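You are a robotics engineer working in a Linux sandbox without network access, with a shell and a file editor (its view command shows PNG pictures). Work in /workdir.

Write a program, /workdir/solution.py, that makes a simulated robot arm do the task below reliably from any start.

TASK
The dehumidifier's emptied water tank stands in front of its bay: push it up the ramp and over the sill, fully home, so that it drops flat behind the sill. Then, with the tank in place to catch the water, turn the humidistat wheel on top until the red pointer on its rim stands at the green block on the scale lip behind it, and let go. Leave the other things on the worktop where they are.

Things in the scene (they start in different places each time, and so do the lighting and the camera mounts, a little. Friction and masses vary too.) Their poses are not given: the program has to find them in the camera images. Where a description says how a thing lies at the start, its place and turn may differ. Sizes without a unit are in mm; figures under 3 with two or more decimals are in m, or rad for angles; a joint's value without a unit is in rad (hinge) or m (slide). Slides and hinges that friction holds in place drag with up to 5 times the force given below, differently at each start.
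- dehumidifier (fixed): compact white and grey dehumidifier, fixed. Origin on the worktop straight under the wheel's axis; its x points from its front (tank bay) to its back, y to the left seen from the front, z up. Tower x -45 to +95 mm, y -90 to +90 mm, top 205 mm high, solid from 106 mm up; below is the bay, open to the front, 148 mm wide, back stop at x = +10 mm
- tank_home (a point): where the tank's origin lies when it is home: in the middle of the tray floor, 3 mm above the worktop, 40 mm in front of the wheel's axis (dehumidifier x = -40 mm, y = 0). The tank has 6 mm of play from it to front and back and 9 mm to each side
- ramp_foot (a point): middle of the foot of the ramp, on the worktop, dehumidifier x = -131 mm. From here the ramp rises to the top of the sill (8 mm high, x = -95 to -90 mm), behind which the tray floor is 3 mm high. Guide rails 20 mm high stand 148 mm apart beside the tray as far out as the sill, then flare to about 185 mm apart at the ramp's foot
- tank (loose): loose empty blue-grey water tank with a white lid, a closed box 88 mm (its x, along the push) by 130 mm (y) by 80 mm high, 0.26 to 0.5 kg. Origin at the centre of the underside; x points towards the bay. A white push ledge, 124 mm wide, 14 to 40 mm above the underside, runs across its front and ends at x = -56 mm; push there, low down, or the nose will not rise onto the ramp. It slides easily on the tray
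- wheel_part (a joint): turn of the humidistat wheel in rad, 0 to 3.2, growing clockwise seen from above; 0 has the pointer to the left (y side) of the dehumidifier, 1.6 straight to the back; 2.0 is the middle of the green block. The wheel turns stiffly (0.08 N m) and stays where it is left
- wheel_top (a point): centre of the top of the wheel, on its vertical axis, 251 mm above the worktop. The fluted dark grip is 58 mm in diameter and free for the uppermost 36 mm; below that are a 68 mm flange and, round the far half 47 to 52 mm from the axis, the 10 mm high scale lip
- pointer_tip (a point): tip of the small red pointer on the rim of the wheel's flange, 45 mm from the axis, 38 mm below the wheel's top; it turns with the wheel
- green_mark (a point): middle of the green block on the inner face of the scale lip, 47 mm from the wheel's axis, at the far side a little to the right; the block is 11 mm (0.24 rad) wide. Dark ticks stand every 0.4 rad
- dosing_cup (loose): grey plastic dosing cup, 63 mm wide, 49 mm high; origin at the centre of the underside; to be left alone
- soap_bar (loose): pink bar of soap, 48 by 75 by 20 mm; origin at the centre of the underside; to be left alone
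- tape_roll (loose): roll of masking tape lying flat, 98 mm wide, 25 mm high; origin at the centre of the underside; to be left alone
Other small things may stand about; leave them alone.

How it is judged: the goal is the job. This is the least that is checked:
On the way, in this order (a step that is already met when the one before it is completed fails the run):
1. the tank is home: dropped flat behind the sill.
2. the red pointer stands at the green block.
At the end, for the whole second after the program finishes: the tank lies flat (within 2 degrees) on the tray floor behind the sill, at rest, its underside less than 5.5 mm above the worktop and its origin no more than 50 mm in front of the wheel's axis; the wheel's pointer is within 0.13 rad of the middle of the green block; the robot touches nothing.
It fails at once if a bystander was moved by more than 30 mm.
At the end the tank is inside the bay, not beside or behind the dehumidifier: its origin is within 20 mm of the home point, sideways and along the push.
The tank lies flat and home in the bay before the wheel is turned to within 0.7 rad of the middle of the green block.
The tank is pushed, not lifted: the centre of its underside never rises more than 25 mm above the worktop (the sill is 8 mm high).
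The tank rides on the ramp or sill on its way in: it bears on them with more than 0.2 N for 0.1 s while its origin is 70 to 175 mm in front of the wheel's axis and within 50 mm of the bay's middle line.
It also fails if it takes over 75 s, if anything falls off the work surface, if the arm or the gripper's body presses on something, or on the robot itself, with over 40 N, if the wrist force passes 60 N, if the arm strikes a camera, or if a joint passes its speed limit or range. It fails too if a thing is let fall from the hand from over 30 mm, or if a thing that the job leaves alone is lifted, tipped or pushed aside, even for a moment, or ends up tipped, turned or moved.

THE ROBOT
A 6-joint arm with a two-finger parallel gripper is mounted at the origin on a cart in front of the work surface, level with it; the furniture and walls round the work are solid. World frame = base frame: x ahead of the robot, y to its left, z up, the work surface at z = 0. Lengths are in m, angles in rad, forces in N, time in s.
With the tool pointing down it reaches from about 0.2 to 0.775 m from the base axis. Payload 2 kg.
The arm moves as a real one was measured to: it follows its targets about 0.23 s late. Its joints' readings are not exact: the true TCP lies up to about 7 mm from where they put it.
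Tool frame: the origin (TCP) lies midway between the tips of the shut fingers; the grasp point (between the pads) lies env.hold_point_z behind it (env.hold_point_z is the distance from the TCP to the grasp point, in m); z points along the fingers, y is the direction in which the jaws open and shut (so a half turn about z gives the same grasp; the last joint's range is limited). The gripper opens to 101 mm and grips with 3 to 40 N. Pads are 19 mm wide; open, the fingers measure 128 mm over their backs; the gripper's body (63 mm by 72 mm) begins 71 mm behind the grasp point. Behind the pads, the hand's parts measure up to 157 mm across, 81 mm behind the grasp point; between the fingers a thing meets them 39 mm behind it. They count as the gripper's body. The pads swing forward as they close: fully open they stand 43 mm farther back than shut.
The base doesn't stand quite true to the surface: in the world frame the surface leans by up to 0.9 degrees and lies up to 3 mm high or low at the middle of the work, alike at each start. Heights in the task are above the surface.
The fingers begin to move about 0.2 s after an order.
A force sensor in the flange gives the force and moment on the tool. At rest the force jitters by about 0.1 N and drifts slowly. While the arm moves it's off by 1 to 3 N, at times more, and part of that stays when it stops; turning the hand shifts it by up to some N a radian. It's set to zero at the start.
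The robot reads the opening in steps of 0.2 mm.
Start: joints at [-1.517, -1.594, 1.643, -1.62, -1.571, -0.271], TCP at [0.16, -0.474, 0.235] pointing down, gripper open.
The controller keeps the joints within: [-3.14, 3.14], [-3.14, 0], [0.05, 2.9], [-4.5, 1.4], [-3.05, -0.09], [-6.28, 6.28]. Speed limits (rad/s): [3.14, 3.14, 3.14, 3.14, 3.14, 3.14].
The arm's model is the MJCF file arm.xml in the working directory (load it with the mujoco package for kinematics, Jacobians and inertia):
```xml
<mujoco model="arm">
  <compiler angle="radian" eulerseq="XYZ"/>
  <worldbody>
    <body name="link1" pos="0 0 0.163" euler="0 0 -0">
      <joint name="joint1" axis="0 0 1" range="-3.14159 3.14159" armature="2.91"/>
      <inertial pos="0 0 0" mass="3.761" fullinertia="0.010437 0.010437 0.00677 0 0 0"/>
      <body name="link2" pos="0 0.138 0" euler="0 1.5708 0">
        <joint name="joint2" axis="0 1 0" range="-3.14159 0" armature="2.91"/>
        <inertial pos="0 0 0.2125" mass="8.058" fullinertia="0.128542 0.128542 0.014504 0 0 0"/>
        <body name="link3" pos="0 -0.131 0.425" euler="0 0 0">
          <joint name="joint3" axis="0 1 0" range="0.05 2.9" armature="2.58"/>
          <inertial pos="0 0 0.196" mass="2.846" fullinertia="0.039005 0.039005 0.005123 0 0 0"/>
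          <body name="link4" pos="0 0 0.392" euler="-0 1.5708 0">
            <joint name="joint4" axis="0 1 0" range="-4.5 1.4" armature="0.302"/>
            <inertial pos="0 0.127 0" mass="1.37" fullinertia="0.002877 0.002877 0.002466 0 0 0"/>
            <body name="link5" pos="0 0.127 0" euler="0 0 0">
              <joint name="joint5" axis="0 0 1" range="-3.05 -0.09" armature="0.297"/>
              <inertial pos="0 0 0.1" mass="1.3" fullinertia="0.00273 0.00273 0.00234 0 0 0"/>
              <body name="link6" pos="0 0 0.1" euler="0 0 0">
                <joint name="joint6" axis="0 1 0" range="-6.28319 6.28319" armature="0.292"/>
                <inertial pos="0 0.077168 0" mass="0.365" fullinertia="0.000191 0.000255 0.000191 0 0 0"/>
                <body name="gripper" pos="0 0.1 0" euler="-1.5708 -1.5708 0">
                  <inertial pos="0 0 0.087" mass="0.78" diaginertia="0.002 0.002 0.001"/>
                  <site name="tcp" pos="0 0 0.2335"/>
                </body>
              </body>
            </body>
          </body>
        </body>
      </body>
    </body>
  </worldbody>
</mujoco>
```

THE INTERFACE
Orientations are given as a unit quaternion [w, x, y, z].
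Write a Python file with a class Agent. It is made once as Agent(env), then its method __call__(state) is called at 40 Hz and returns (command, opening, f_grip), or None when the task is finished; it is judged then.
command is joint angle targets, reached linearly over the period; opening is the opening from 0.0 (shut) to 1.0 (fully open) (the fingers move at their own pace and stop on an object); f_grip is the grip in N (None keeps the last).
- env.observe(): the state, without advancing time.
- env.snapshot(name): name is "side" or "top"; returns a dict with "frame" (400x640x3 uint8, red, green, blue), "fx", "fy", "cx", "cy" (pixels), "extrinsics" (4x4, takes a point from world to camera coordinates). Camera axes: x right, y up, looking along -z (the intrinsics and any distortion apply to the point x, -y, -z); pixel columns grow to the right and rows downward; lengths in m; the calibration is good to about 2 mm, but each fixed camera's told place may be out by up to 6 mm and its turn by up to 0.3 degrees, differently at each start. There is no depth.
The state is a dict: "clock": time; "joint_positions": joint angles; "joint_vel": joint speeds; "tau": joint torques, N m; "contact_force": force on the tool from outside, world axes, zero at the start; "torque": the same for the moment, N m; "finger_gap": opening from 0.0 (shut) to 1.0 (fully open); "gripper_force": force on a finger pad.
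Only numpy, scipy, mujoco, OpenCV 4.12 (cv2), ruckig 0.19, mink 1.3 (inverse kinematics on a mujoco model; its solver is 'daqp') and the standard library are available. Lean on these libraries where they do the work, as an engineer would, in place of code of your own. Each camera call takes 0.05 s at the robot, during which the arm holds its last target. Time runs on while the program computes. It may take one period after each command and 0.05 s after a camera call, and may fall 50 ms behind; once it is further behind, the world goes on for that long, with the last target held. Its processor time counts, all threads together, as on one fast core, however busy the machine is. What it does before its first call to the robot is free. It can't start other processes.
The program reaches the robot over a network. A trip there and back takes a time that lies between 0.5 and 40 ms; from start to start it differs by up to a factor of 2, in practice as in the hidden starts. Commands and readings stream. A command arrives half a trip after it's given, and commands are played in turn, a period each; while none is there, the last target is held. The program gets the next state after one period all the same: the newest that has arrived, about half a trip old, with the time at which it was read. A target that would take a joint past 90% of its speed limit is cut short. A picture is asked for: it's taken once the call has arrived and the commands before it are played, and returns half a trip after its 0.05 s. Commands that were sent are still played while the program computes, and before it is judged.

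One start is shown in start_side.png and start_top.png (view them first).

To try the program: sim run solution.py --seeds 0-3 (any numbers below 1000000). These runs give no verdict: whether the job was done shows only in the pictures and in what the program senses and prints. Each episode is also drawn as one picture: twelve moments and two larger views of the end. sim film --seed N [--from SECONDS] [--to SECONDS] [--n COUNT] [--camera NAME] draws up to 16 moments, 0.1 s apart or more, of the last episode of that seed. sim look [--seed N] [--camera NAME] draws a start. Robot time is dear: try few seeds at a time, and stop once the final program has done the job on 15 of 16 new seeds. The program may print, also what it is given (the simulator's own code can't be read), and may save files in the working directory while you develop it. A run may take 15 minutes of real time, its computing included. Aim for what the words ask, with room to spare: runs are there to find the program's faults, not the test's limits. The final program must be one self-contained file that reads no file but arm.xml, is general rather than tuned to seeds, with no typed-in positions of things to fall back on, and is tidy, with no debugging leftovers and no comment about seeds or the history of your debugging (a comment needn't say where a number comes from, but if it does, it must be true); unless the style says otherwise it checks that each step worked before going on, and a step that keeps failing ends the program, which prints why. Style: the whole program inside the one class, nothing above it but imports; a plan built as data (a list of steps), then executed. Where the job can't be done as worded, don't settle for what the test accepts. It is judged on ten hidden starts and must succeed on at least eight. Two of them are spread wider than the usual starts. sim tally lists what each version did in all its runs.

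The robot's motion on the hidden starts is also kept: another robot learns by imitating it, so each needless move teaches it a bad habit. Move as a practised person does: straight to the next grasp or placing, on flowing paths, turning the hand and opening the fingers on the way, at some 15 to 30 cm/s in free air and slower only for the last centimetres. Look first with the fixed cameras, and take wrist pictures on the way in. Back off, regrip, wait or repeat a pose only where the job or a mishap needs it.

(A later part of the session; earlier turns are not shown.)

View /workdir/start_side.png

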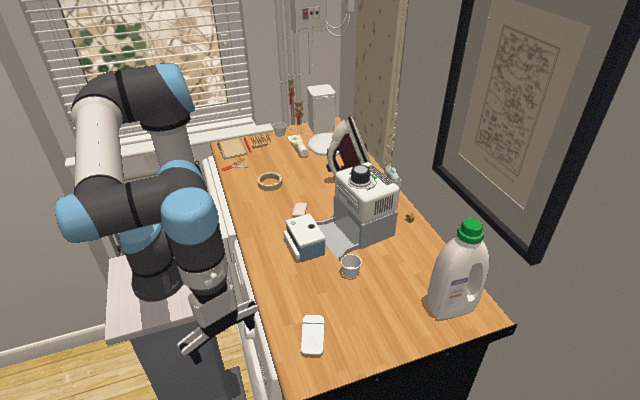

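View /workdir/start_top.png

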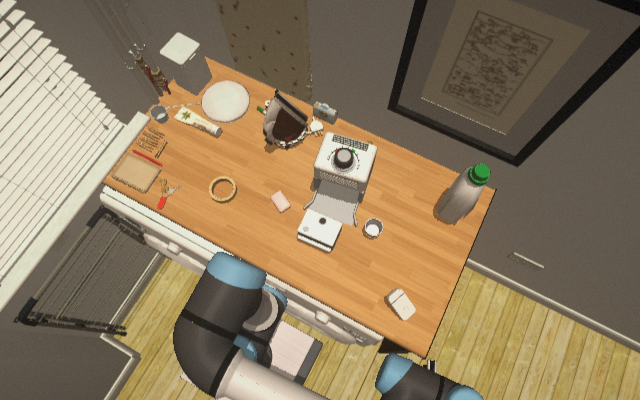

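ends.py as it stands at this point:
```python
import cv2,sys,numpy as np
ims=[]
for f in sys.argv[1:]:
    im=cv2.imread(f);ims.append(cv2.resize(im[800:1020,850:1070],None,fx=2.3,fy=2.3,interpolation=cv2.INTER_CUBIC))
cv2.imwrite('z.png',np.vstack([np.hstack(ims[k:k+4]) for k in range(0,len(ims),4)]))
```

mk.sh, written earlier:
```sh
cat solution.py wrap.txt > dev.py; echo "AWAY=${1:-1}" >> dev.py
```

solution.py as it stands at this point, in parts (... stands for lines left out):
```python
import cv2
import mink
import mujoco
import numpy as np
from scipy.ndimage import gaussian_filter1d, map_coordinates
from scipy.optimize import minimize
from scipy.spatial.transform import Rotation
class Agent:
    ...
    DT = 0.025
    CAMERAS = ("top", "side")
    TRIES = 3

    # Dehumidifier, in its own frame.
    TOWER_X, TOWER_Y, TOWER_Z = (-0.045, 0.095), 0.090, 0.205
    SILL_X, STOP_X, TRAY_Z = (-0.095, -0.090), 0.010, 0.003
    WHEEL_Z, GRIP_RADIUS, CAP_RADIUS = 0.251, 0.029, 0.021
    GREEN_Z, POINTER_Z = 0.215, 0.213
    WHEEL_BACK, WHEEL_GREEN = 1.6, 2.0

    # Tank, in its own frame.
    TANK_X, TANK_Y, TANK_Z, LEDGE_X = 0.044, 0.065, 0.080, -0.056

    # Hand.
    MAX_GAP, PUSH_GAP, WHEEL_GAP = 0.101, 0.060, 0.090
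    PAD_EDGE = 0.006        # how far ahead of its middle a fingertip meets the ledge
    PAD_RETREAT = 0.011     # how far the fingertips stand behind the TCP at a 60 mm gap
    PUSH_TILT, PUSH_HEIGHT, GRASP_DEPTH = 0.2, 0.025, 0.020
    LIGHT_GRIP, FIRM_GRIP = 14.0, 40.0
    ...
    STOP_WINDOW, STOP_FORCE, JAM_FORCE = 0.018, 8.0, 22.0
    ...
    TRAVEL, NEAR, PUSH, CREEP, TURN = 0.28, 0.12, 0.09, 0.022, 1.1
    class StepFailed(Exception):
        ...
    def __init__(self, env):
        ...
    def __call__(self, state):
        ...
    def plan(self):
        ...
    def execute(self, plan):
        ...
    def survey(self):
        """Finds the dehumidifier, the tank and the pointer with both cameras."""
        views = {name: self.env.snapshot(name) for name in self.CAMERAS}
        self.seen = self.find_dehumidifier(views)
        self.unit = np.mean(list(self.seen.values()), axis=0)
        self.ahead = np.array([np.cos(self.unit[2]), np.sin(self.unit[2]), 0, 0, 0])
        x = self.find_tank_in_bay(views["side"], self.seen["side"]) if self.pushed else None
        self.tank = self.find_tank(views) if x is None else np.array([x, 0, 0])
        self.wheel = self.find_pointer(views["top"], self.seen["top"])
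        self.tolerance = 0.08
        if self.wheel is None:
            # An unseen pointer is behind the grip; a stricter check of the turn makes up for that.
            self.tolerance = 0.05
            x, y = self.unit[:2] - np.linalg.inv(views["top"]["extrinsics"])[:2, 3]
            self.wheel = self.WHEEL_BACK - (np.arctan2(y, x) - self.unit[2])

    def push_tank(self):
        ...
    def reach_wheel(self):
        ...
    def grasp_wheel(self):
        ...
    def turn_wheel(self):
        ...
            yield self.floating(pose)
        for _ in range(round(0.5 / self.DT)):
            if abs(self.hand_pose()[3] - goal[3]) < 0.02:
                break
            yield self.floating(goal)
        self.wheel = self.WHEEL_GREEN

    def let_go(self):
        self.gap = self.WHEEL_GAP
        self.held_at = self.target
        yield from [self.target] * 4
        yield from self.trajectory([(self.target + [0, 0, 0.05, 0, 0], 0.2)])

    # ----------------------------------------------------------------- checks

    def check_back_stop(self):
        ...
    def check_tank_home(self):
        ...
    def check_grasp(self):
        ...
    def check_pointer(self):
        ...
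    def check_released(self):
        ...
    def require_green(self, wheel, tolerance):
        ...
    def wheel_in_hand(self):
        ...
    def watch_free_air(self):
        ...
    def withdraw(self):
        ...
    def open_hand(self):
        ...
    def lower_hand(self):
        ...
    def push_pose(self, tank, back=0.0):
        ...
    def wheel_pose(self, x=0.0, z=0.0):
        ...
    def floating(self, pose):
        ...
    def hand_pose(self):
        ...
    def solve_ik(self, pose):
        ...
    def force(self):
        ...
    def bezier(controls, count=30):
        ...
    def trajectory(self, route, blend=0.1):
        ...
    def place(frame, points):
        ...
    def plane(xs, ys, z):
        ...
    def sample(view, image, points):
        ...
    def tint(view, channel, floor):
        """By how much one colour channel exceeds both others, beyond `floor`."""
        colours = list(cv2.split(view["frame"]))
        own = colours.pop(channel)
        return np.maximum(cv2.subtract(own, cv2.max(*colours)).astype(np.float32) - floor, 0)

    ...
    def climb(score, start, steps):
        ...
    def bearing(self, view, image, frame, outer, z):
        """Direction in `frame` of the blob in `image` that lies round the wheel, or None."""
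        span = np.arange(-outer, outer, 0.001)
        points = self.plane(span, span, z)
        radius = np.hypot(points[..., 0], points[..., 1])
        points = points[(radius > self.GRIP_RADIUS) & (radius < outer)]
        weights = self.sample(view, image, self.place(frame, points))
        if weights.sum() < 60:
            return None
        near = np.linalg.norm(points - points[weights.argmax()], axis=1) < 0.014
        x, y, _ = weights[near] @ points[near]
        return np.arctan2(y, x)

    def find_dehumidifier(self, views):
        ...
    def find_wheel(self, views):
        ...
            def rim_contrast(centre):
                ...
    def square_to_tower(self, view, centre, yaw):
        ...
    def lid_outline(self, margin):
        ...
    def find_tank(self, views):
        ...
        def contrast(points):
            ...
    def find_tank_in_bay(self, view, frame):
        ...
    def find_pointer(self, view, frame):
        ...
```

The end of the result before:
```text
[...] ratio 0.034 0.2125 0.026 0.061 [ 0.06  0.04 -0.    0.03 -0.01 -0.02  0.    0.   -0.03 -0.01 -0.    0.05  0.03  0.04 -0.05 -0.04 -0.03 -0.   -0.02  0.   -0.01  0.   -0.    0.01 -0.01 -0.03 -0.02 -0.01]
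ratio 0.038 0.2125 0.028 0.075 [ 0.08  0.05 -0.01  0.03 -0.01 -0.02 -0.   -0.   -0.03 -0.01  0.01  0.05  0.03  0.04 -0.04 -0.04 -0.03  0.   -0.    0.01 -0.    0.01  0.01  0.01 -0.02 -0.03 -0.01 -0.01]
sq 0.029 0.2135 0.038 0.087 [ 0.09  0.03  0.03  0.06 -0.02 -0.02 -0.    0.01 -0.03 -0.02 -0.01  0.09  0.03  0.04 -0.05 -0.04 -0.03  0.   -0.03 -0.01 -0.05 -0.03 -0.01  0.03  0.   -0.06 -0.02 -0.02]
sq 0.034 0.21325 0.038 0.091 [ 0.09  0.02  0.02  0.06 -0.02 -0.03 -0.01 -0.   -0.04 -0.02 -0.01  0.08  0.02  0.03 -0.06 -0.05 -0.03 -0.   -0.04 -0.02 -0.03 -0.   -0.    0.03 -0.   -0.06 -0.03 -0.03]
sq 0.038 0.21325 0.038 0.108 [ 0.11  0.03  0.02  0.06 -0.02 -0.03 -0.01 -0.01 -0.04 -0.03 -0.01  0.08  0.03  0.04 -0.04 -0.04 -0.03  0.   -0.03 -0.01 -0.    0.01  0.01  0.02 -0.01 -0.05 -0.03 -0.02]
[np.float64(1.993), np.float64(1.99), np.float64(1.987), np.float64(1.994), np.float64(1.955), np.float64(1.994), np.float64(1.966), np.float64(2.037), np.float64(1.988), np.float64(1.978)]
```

```bash
cd /workdir; python - <<'E'
s=open('solution.py').read()
def rep(a,b):
    global s
    assert s.count(a)==1,a
    s=s.replace(a,b)
rep("WHEEL_Z, GRIP_RADIUS, CAP_RADIUS = 0.251, 0.029, 0.021","WHEEL_Z, CAP_RADIUS, GRIP_RADIUS, FLANGE_RADIUS = 0.251, 0.021, 0.029, 0.034")
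rep("0.215, 0.213","0.215, 0.2125")
rep("(radius > self.GRIP_RADIUS) & (radius < outer)","(radius > self.FLANGE_RADIUS) & (radius < outer)")
rep("self.tolerance = 0.08","self.tolerance = 0.085")
rep('''"""By how much one colour channel exceeds both others, beyond `floor`."""''','''"""By how much one colour channel exceeds both others, beyond `floor`, for its brightness."""''')
rep("return np.maximum(cv2.subtract(own, cv2.max(*colours)).astype(np.float32) - floor, 0)","""excess = cv2.subtract(own, cv2.max(*colours)).astype(np.float32)
        return np.maximum(excess - floor, 0) / (own.astype(np.float32) + 20)""")
rep("weights.sum() < 60","weights.sum() < 0.4")
rep("    def let_go(self):\n",'    def let_go(self):\n        """Opens the fingers and lifts them clear of the wheel."""\n')
open('solution.py','w').write(s)
E
OMP_NUM_THREADS=1 python kin.py | head -12 | cut -c1-80; sed -n '300,$p' solution.py; sim run solution.py --seeds 200-215 | grep -v drawn; python ends.py $(ls pics/film_*_20[0-9].png pics/film_*_21[0-5].png)
```

View /workdir/z.png

```text
agree 1.73 1.18 93 67 [ 0.631 -0.06   0.202] [-0.194 -0.003 -0.028] 0.54 0.085 |
agree 1.77 1.24 91 67 [ 0.688 -0.022 -0.212] [-0.188  0.011  0.063] 0.56 0.085 |
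agree 1.8 1.2 98 83 [ 0.639 -0.001 -0.178] [-0.192  0.005 -0.126] 0.35 0.085 | a
agree 1.79 1.26 96 80 [ 0.643 -0.223  0.04 ] [-0.197 -0.004 -0.092] 0.69 0.085 |
agree 1.77 1.26 109 73 [ 0.696 -0.069 -0.185] [-0.19  -0.006 -0.066] 0.8 0.085 |
agree 1.82 1.23 107 85 [ 0.68  -0.076 -0.091] [-0.196 -0.005 -0.107] 0.16 0.085 
agree 1.81 1.3 84 81 [ 0.658 -0.142 -0.055] [-0.188  0.001 -0.042] 0.66 0.085 | 
agree 1.84 1.22 92 75 [ 0.615  0.06  -0.121] [-0.194  0.008  0.078] 0.74 0.085 |
agree 1.77 1.22 105 84 [ 0.668 -0.083  0.125] [-0.19   0.011  0.105] 0.14 0.085 
agree 1.83 1.19 105 73 [0.654 0.051 0.121] [-0.189 -0.005 -0.027] 0.2 0.085 | ag
agree 1.77 1.26 85 62 [ 0.619 -0.181 -0.155] [-0.192 -0.013  0.089] 0.44 0.085 |
agree 1.82 1.25 94 66 [ 0.635 -0.043 -0.203] [-0.195  0.012 -0.086] 0.86 0.085 |
        turn = Rotation.from_euler("ZYX", [pose[3], -pose[4], np.pi]).as_matrix()
        self.ik_task.set_target(mink.SE3.from_rotation_and_translation(mink.SO3.from_matrix(turn), pose[:3]))
        for _ in range(2):
            velocity = mink.solve_ik(self.ik, [self.ik_task], self.DT, "daqp", damping=1e-5, limits=self.ik_limits)
            self.ik.integrate_inplace(velocity, self.DT)
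        return self.ik.q

    def force(self):
        return np.array(self.state["contact_force"]) - self.force_zero

    @staticmethod
    def bezier(controls, count=30):
        """Poses along a Bezier curve, without its first."""
        t = np.linspace(0, 1, count + 1)[1:, None, None]
        points = np.array(controls)[None]
        while points.shape[1] > 1:
            points = (1 - t) * points[:, :-1] + t * points[:, 1:]
        return points[:, 0]

    def trajectory(self, route, blend=0.1):
        """One pose per period along a list of (pose, speed), corners and ends blended."""
        poses = np.array([self.target] + [pose for pose, _ in route])
        steps = np.diff(poses, axis=0)
        spans = np.maximum(np.linalg.norm(steps[:, :3], axis=1) / [speed for _, speed in route],
                           np.abs(steps[:, 3:]).max(axis=1) / self.TURN)
        knots = np.r_[0, np.cumsum(spans)]
        times = np.arange(-2.5 * blend, knots[-1] + 2.5 * blend + self.DT, self.DT)
        path = np.column_stack([np.interp(times, knots, column) for column in poses.T])
        return gaussian_filter1d(path, blend / self.DT, axis=0, mode="nearest", truncate=2.5)

    # ----------------------------------------------------------------- vision

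    @staticmethod
    def place(frame, points):
        """Points given in `frame`, expressed in the frame's parent."""
        cos, sin = np.cos(frame[2]), np.sin(frame[2])
        return points @ np.array([[cos, sin, 0], [-sin, cos, 0], [0, 0, 1]]) + [frame[0], frame[1], 0]

    @staticmethod
    def plane(xs, ys, z):
        return np.stack(np.broadcast_arrays(xs[:, None], ys[None], z), axis=-1)

    @staticmethod
    def sample(view, image, points):
        """Values of a one-channel image of `view` where the world points appear."""
        x, y, z = np.moveaxis(points @ view["extrinsics"][:3, :3].T + view["extrinsics"][:3, 3], -1, 0)
        pixels = [view["cy"] + view["fy"] * y / z, view["cx"] - view["fx"] * x / z]
        return map_coordinates(image, pixels, order=1, mode="nearest")

    @staticmethod
    def tint(view, channel, floor):
        """By how much one colour channel exceeds both others, beyond `floor`, for its brightness."""
        colours = list(cv2.split(view["frame"]))
        own = colours.pop(channel)
        excess = cv2.subtract(own, cv2.max(*colours)).astype(np.float32)
        return np.maximum(excess - floor, 0) / (own.astype(np.float32) + 20)

    @staticmethod
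    def climb(score, start, steps):
        """The local maximum of `score` next to `start`, and its value."""
        simplex = np.vstack([np.zeros(len(steps)), np.eye(len(steps))])
        best = minimize(lambda u: -score(start + u * steps), simplex[0], method="Nelder-Mead",
                        options={"initial_simplex": simplex, "xatol": 0.05, "fatol": np.inf})
        return start + best.x * steps, -best.fun

    def bearing(self, view, image, frame, outer, z):
        """Direction in `frame` of the blob in `image` that lies round the wheel, or None."""
        span = np.arange(-outer, outer, 0.001)
        points = self.plane(span, span, z)
        radius = np.hypot(points[..., 0], points[..., 1])
        points = points[(radius > self.FLANGE_RADIUS) & (radius < outer)]
        weights = self.sample(view, image, self.place(frame, points))
        if weights.sum() < 0.4:
            return None
        near = np.linalg.norm(points - points[weights.argmax()], axis=1) < 0.014
        x, y, _ = weights[near] @ points[near]
        return np.arctan2(y, x)

    def find_dehumidifier(self, views):
        """The dehumidifier's frame as each camera sees it."""
        centres = self.find_wheel(views)
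        greens = [self.bearing(view, self.tint(view, 1, 15), (*centres[name], 0), 0.06, self.GREEN_Z)
                  for name, view in views.items()]
        greens = [green for green in greens if green is not None]
        if not greens:
            raise self.StepFailed("the cameras show no green block beside the wheel")
        yaw = np.mean(greens) + self.WHEEL_GREEN - self.WHEEL_BACK
        return {name: np.r_[centres[name], self.square_to_tower(view, centres[name], yaw)]
                for name, view in views.items()}

    def find_wheel(self, views):
        """The wheel's axis as each camera sees it, from the pale cap inside the dark grip."""
        cell, half = 0.003, 9
        grid = self.plane(np.arange(0.3, 0.9, cell), np.arange(-0.5, 0.5, cell), self.WHEEL_Z)
        radius = np.hypot(*np.mgrid[-half:half + 1, -half:half + 1]) * cell
        cap = (radius < self.CAP_RADIUS).astype(np.float32)
        mask = (radius < self.GRIP_RADIUS - 0.001).astype(np.float32)
        greys, matches = {}, {}
        for name, view in views.items():
            greys[name] = cv2.cvtColor(view["frame"], cv2.COLOR_RGB2GRAY).astype(np.float32)
            match = cv2.matchTemplate(self.sample(view, greys[name], grid), cap, cv2.TM_CCOEFF_NORMED, mask=mask)
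            matches[name] = np.pad(np.nan_to_num(match, posinf=0, neginf=0), half)
        # The dilation allows for the error in each camera's told pose.
        agreed = sum(cv2.dilate(match, np.ones((11, 11))) for match in matches.values())
        near = np.linalg.norm(grid - grid.reshape(-1, 3)[agreed.argmax()], axis=-1) < 0.03

        angles = np.linspace(0, 2 * np.pi, 40, endpoint=False)
        rim = np.array([[(r * np.cos(a), r * np.sin(a), self.WHEEL_Z) for a in angles]
                        for r in (self.CAP_RADIUS - 0.002, self.CAP_RADIUS + 0.002)])
        centres = {}
        for name, view in views.items():
            def rim_contrast(centre):
                inside, outside = self.sample(view, greys[name], rim + np.r_[centre, 0])
                return np.mean(inside - outside)
            start = grid[near][matches[name][near].argmax(), :2]
            centres[name], contrast = self.climb(rim_contrast, start, [0.001, 0.001])
            if contrast < 25:
                raise self.StepFailed(f"the {name} camera shows no wheel")
        return centres

    def square_to_tower(self, view, centre, yaw):
        """The heading near `yaw` at which the four top edges of the tower look sharpest."""
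        across = np.arange(-0.012, 0.012, 0.001)
        xs, ys = np.linspace(-0.03, 0.08, 25), np.linspace(-0.07, 0.07, 25)
        bands = np.array([self.plane(x + across, ys, self.TOWER_Z) for x in self.TOWER_X] +
                         [self.plane(xs, y + across, self.TOWER_Z).swapaxes(0, 1)
                          for y in (-self.TOWER_Y, self.TOWER_Y)])
        blue = view["frame"][..., 2].astype(np.float32)
        yaws = yaw + np.arange(-0.1, 0.1, 0.005)
        profiles = [self.sample(view, blue, self.place((*centre, a), bands)).mean(axis=2) for a in yaws]
        return yaws[np.argmax(np.sum(np.diff(profiles) ** 2, axis=(1, 2)))]

    def lid_outline(self, margin):
        """Points just inside and just outside the edges of the tank's lid."""
        t, z = np.linspace(-0.85, 0.85, 14), self.TANK_Z
        return np.array([[(side * (self.TANK_X + m), u * self.TANK_Y, z) for side in (-1, 1) for u in t] +
                         [(u * self.TANK_X, side * (self.TANK_Y + m), z) for side in (-1, 1) for u in t]
                         for m in (-margin, margin)])

    def find_tank(self, views):
        """The tank's frame in the dehumidifier's frame, from the outline of its white lid."""
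        blues = {name: view["frame"][..., 2].astype(np.float32) for name, view in views.items()}

        def contrast(points):
            total = 0
            for name, view in views.items():
                values = self.sample(view, blues[name], self.place(self.seen[name], points))
                step = values[..., 0, :] - values[..., 1, :]
                total += np.mean(np.tanh(step / 100), axis=-1) / len(views)
            return total

        shifts = self.plane(np.arange(-0.30, -0.09, 0.007), np.arange(-0.07, 0.071, 0.007), 0.0).reshape(-1, 3)
        yaws = np.arange(-0.45, 0.46, 0.09)
        coarse = self.lid_outline(0.006)[:, ::2]
        scores = np.array([contrast(self.place((0, 0, yaw), coarse) + shifts[:, None, None]) for yaw in yaws])
        i, j = np.unravel_index(scores.argmax(), scores.shape)
        fine = self.lid_outline(0.003)
        tank, score = self.climb(lambda frame: contrast(self.place(frame, fine)),
                                 np.r_[shifts[j, :2], yaws[i]], [0.003, 0.003, 0.04])
        if score < 0.25:
            raise self.StepFailed("the cameras show no tank in front of the bay")
        return tank

    def find_tank_in_bay(self, view, frame):
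        """The x of a tank between the rails, or None.

        Compares the white lid and ledge with the dark body next to them, as ratios,
        because the arm's shadow lies across the bay.
        """
        front, right, top = -self.TANK_X, -self.TANK_Y, self.TANK_Z
        pairs = [((front - 0.005, right + 0.003, z), (front + 0.005, right, z))
                 for z in np.linspace(0.020, 0.038, 10)]
        pairs += [((front + x, right + 0.002, top), (front + x, right, top - 0.014))
                  for x in np.linspace(0.004, 0.028, 10)]
        for y in np.linspace(-0.055, 0.055, 8):
            pairs += [((front + 0.004, y, top), (front, y, 0.062)),
                      ((front - 0.007, y, 0.040), (front, y, 0.052))]
        shifts = self.plane(np.arange(-0.10, -0.02, 0.001), np.arange(-0.012, 0.013, 0.002), self.TRAY_Z)
        shifts = shifts.reshape(-1, 3)
        red = np.log(view["frame"][..., 0].astype(np.float32) + 10)
        values = self.sample(view, red, self.place(frame, np.array(pairs) + shifts[:, None, None]))
        scores = np.tanh(2 * (values[..., 0] - values[..., 1])).mean(axis=1)
        return shifts[scores.argmax(), 0] if scores.max() > 0.5 else None

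    def find_pointer(self, view, frame):
        """The wheel's turn as read from the red pointer, or None if that is hidden."""
        bearing = self.bearing(view, self.tint(view, 0, 25), frame, 0.05, self.POINTER_Z)
        return None if bearing is None else self.WHEEL_BACK - bearing
seed 200: ran (13.26 s, 0.05 s of it while the program computed)
  peaks (forces smoothed over 0.04 s; joint_speed as a share of its limit): {'wrist_N': 28.38, 'joint_speed': 0.35}
  printed:
    The tank is home and the pointer stands at the green block.
seed 201: ran (12.32 s, 0.07 s of it while the program computed)
  peaks (forces smoothed over 0.04 s; joint_speed as a share of its limit): {'wrist_N': 27.35, 'joint_speed': 0.35}
  printed:
    The tank is home and the pointer stands at the green block.
seed 202: ran (12.67 s, 0.06 s of it while the program computed)
  peaks (forces smoothed over 0.04 s; joint_speed as a share of its limit): {'wrist_N': 28.47, 'joint_speed': 0.35}
  printed:
    The tank is home and the pointer stands at the green block.
seed 203: ran (12.57 s, 0.06 s of it while the program computed)
  peaks (forces smoothed over 0.04 s; joint_speed as a share of its limit): {'wrist_N': 27.98, 'joint_speed': 0.35}
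  printed:
    The tank is home and the pointer stands at the green block.
seed 204: ran (13.28 s)
  peaks (forces smoothed over 0.04 s; joint_speed as a share of its limit): {'wrist_N': 20.22, 'joint_speed': 0.34}
  printed:
    Step 'turn wheel' failed: the pointer is -0.14 rad from the green block.
    The tank is home and the pointer stands at the green block.
seed 205: ran (12.78 s, 0.05 s of it while the program computed)
  peaks (forces smoothed over 0.04 s; joint_speed as a share of its limit): {'wrist_N': 28.84, 'joint_speed': 0.35}
  printed:
    The tank is home and the pointer stands at the green block.
seed 206: ran (12.52 s, 0.06 s of it while the program computed)
  peaks (forces smoothed over 0.04 s; joint_speed as a share of its limit): {'wrist_N': 25.94, 'joint_speed': 0.35}
  printed:
    The tank is home and the pointer stands at the green block.
seed 207: ran (12.79 s, 0.06 s of it while the program computed)
  peaks (forces smoothed over 0.04 s; joint_speed as a share of its limit): {'wrist_N': 22.1, 'joint_speed': 0.35}
  printed:
    The tank is home and the pointer stands at the green block.
seed 208: ran (12.66 s, 0.05 s of it while the program computed)
  peaks (forces smoothed over 0.04 s; joint_speed as a share of its limit): {'wrist_N': 30.32, 'joint_speed': 0.35}
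  printed:
    The tank is home and the pointer stands at the green block.
seed 209: ran (13.16 s, 0.05 s of it while the program computed)
  peaks (forces smoothed over 0.04 s; joint_speed as a share of its limit): {'wrist_N': 28.09, 'joint_speed': 0.35}
  printed:
    The tank is home and the pointer stands at the green block.
seed 210: ran (12.07 s, 0.09 s of it while the program computed)
  peaks (forces smoothed over 0.04 s; joint_speed as a share of its limit): {'wrist_N': 26.78, 'joint_speed': 0.35}
  printed:
    The tank is home and the pointer stands at the green block.
seed 211: ran (12.88 s, 0.07 s of it while the program computed)
  peaks (forces smoothed over 0.04 s; joint_speed as a share of its limit): {'wrist_N': 22.45, 'joint_speed': 0.35}
  printed:
    The tank is home and the pointer stands at the green block.
seed 212: ran (12.25 s, 0.07 s of it while the program computed)
  peaks (forces smoothed over 0.04 s; joint_speed as a share of its limit): {'wrist_N': 20.8, 'joint_speed': 0.35}
  printed:
    The tank is home and the pointer stands at the green block.
seed 213: ran (13.45 s, 0.07 s of it while the program computed)
  peaks (forces smoothed over 0.04 s; joint_speed as a share of its limit): {'wrist_N': 18.99, 'joint_speed': 0.35}
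  printed:
    The tank is home and the pointer stands at the green block.
seed 214: ran (12.44 s, 0.06 s of it while the program computed)
  peaks (forces smoothed over 0.04 s; joint_speed as a share of its limit): {'wrist_N': 27.5, 'joint_speed': 0.35}
  printed:
    The tank is home and the pointer stands at the green block.
seed 215: ran (12.09 s, 0.06 s of it while the program computed)
  peaks (forces smoothed over 0.04 s; joint_speed as a share of its limit): {'wrist_N': 26.8, 'joint_speed': 0.35}
  printed:
    The tank is home and the pointer stands at the green block.
16 run
```

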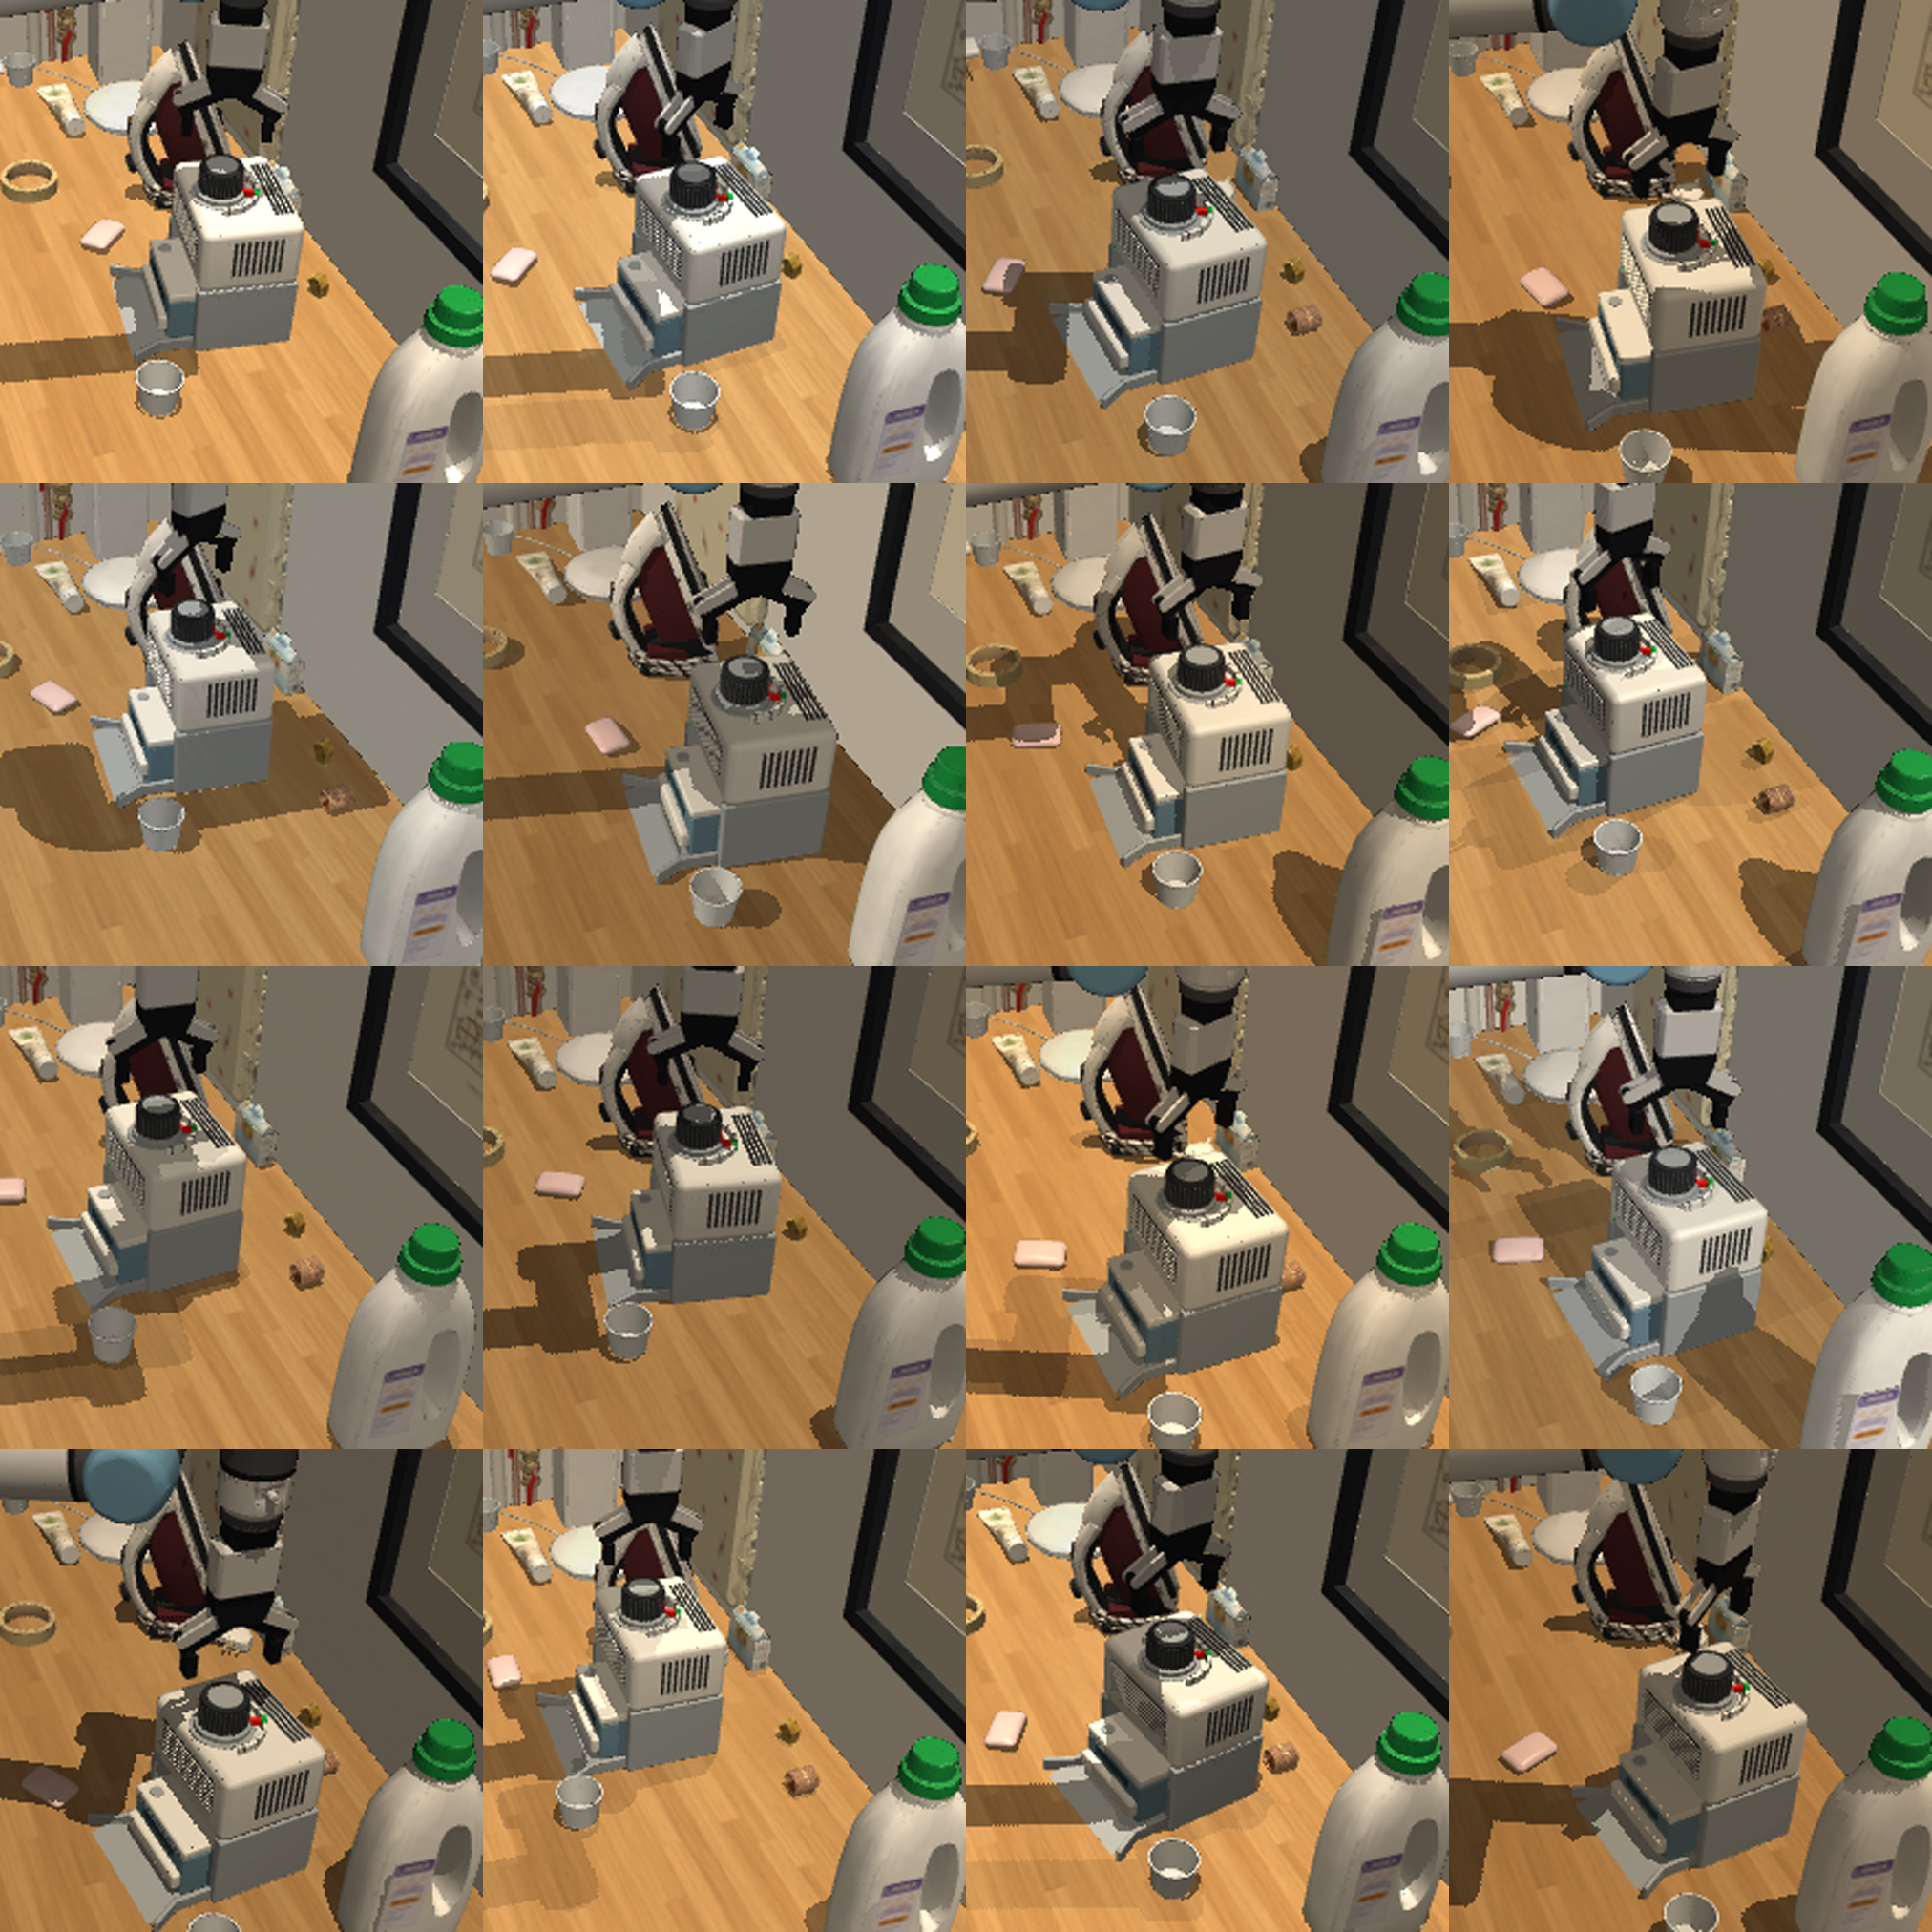

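```bash
cd /workdir; python - <<'E'
import cv2,glob,numpy as np
o=[]
for s in range(200,216):
    im=cv2.imread(glob.glob(f'pics/film_*_{s}.png')[0],0)
    a,b=im[55:215,100:260],im[505:665,1000:1160]
    o.append(cv2.resize(np.dstack([b,b,a]),None,fx=3,fy=3,interpolation=cv2.INTER_CUBIC))
cv2.imwrite('/tmp/diff.png',np.vstack([np.hstack(o[k:k+4]) for k in range(0,16,4)]))
E
sim tally; mkdir -p dev; mv d1.py d2.py d3.py dev.py f?.txt wrap.txt mk.sh grab.py probe.py p0.py p1.py pl.py sm.py tp*.py vp.py k.py kin.py zoom*.py ends.* z*.png data logs dev/; rm -rf __pycache__; ls
```

View /tmp/diff.png

```text
version 1, grab.py: 2 runs, on seeds 0-1; peak wrist force 0 N, highest fall 0 mm, largest shift of a thing to be left alone 0 mm
version 2, grab.py: 10 runs, on seeds 2-11; peak wrist force 0 N, highest fall 0 mm, largest shift of a thing to be left alone 0 mm
version 3, dev.py: 1 runs, on seeds 0; peak wrist force 33 N, highest fall 0 mm, largest shift of a thing to be left alone 0 mm
version 4, probe.py: 3 runs, on seeds 1-3; peak wrist force 36 N, highest fall 0 mm, largest shift of a thing to be left alone 0 mm
version 5, dev.py: 6 runs, on seeds 1-6; peak wrist force 40 N, highest fall 0 mm, largest shift of a thing to be left alone 0 mm
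version 6, d1.py: 1 runs, on seeds 11; peak wrist force 29 N, highest fall 0 mm, largest shift of a thing to be left alone 0 mm
version 7, d2.py: 1 runs, on seeds 8; peak wrist force 24 N, highest fall 0 mm, largest shift of a thing to be left alone 0 mm
version 8, solution.py: 8 runs, on seeds 100-107; peak wrist force 29 N, highest fall 0 mm, largest shift of a thing to be left alone 0 mm
version 9, d3.py: 1 runs, on seeds 102; peak wrist force 20 N, highest fall 0 mm, largest shift of a thing to be left alone 0 mm
version 10, solution.py as it stands: 16 runs, on seeds 200-215; peak wrist force 30 N, highest fall 0 mm, largest shift of a thing to be left alone 0 mm
arm.xml
dev
pics
solution.py
start_side.png
start_top.png
```

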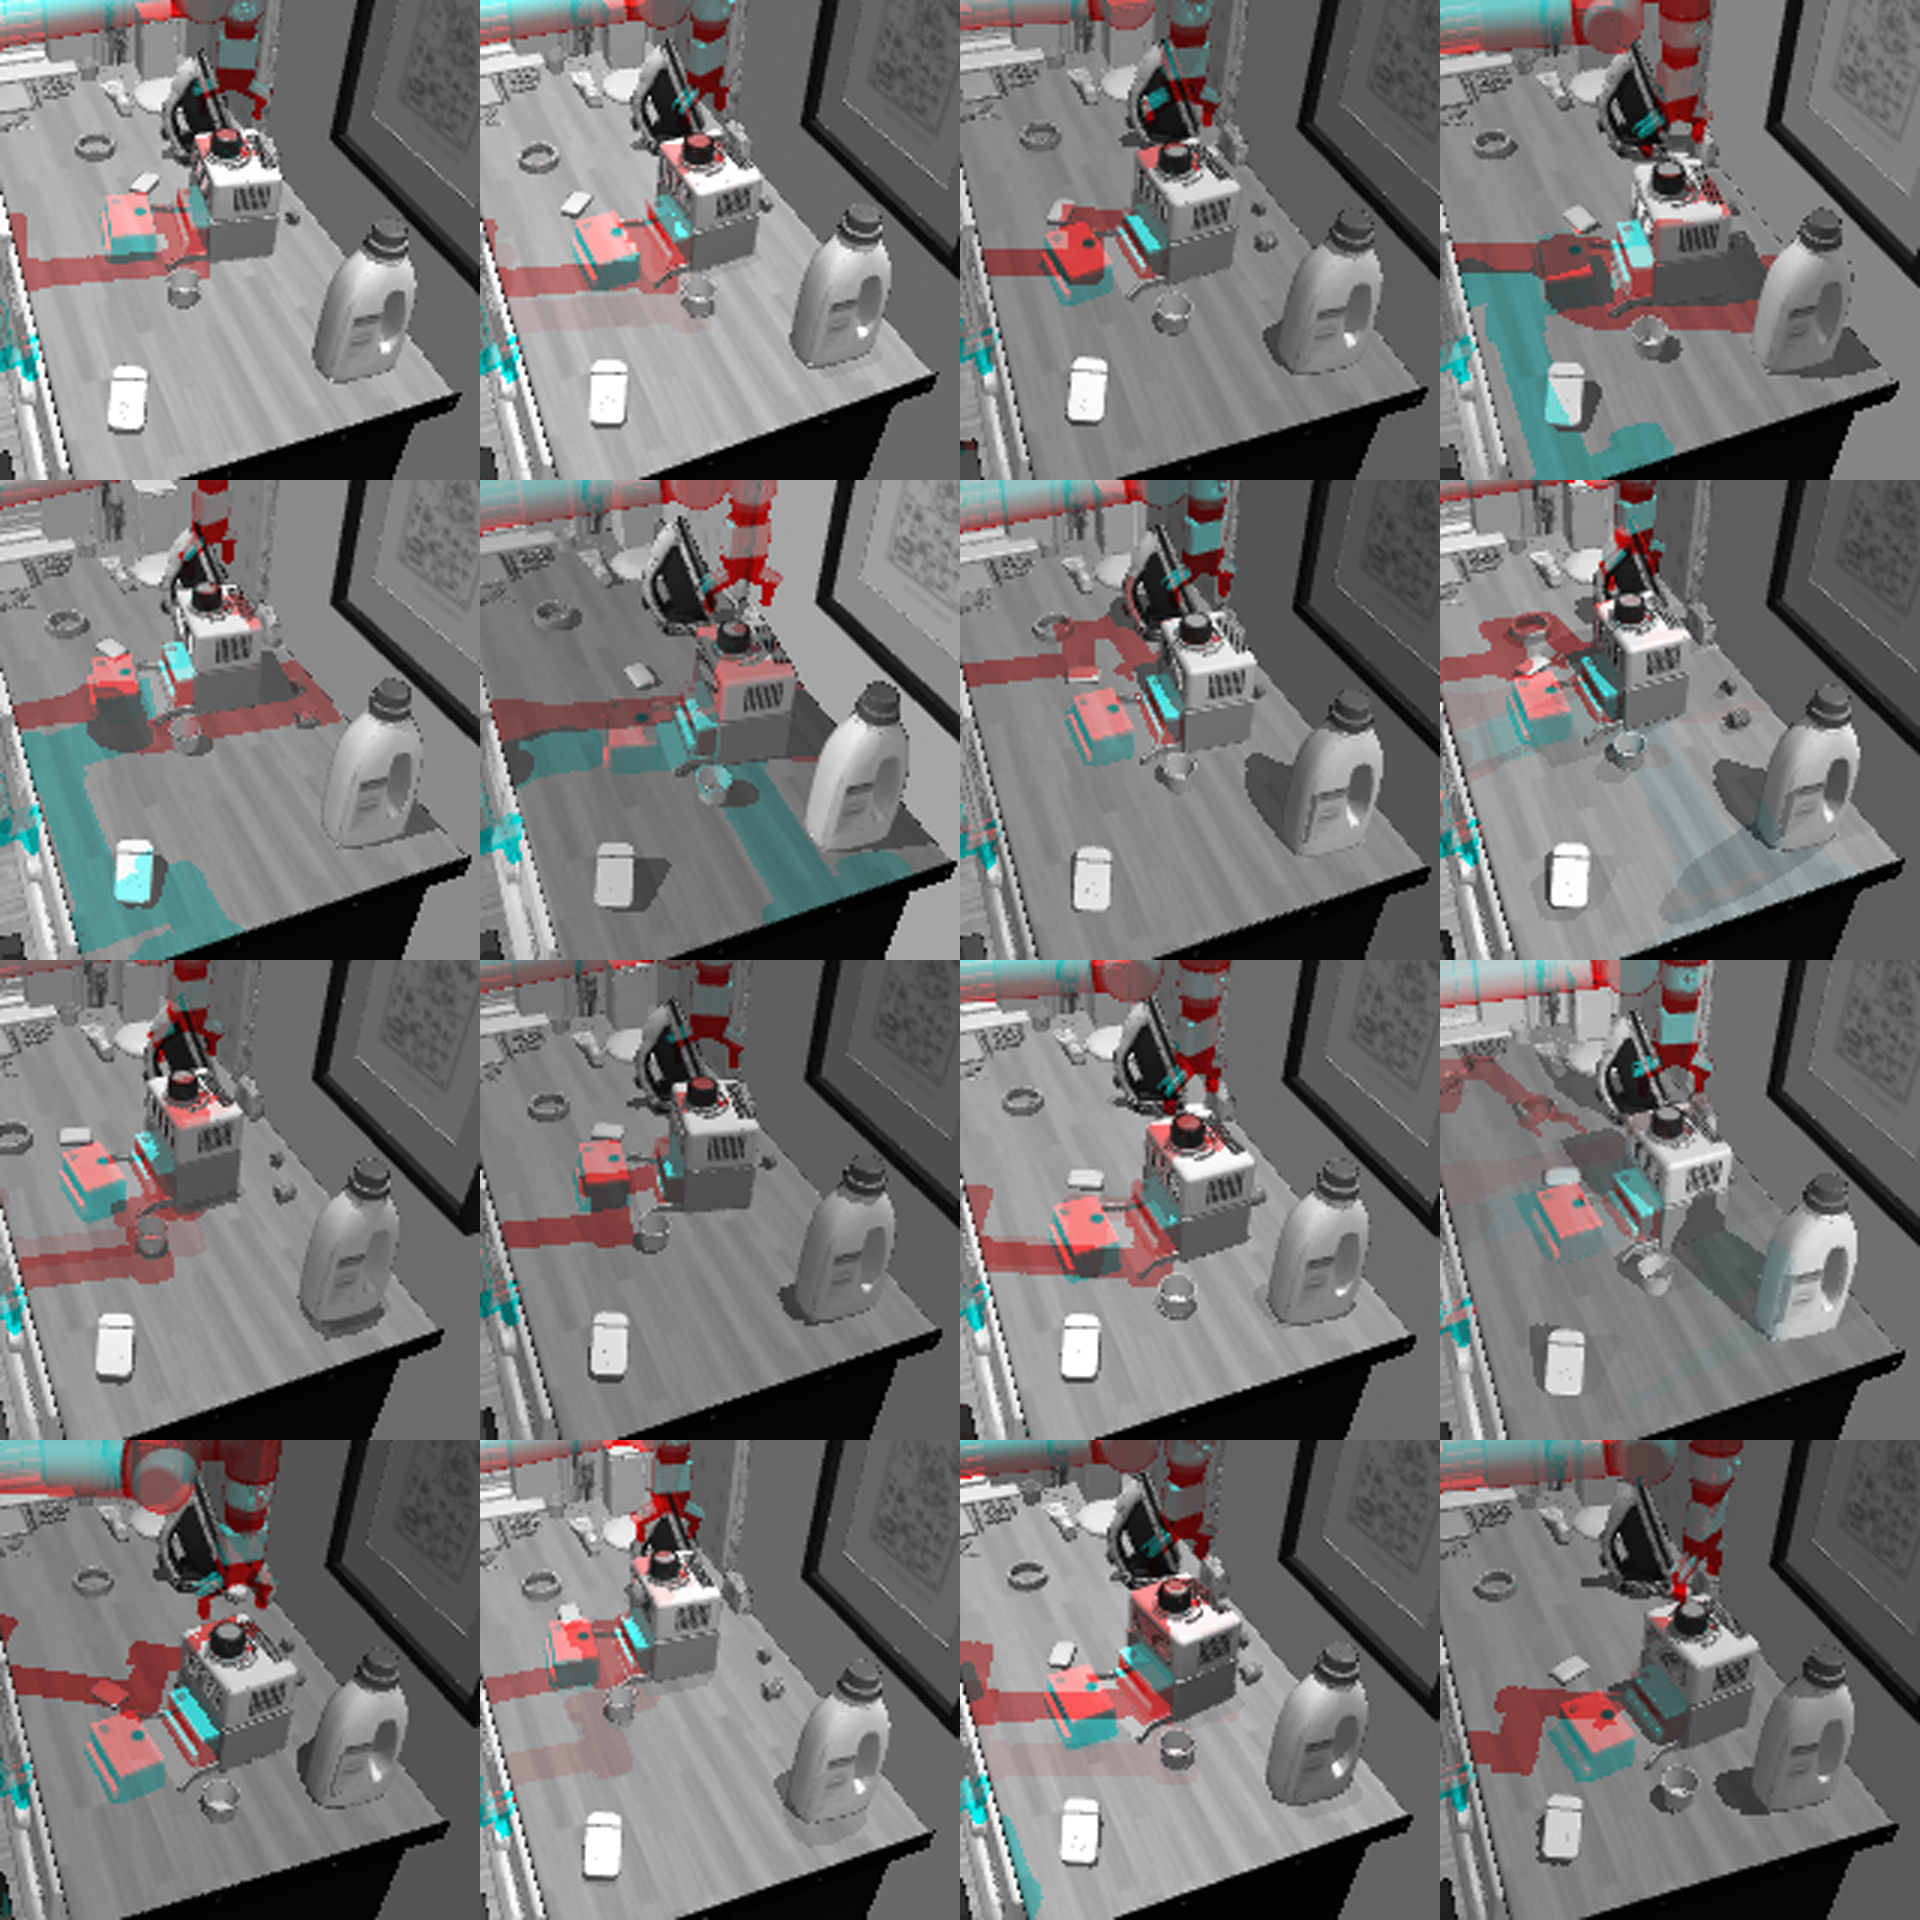

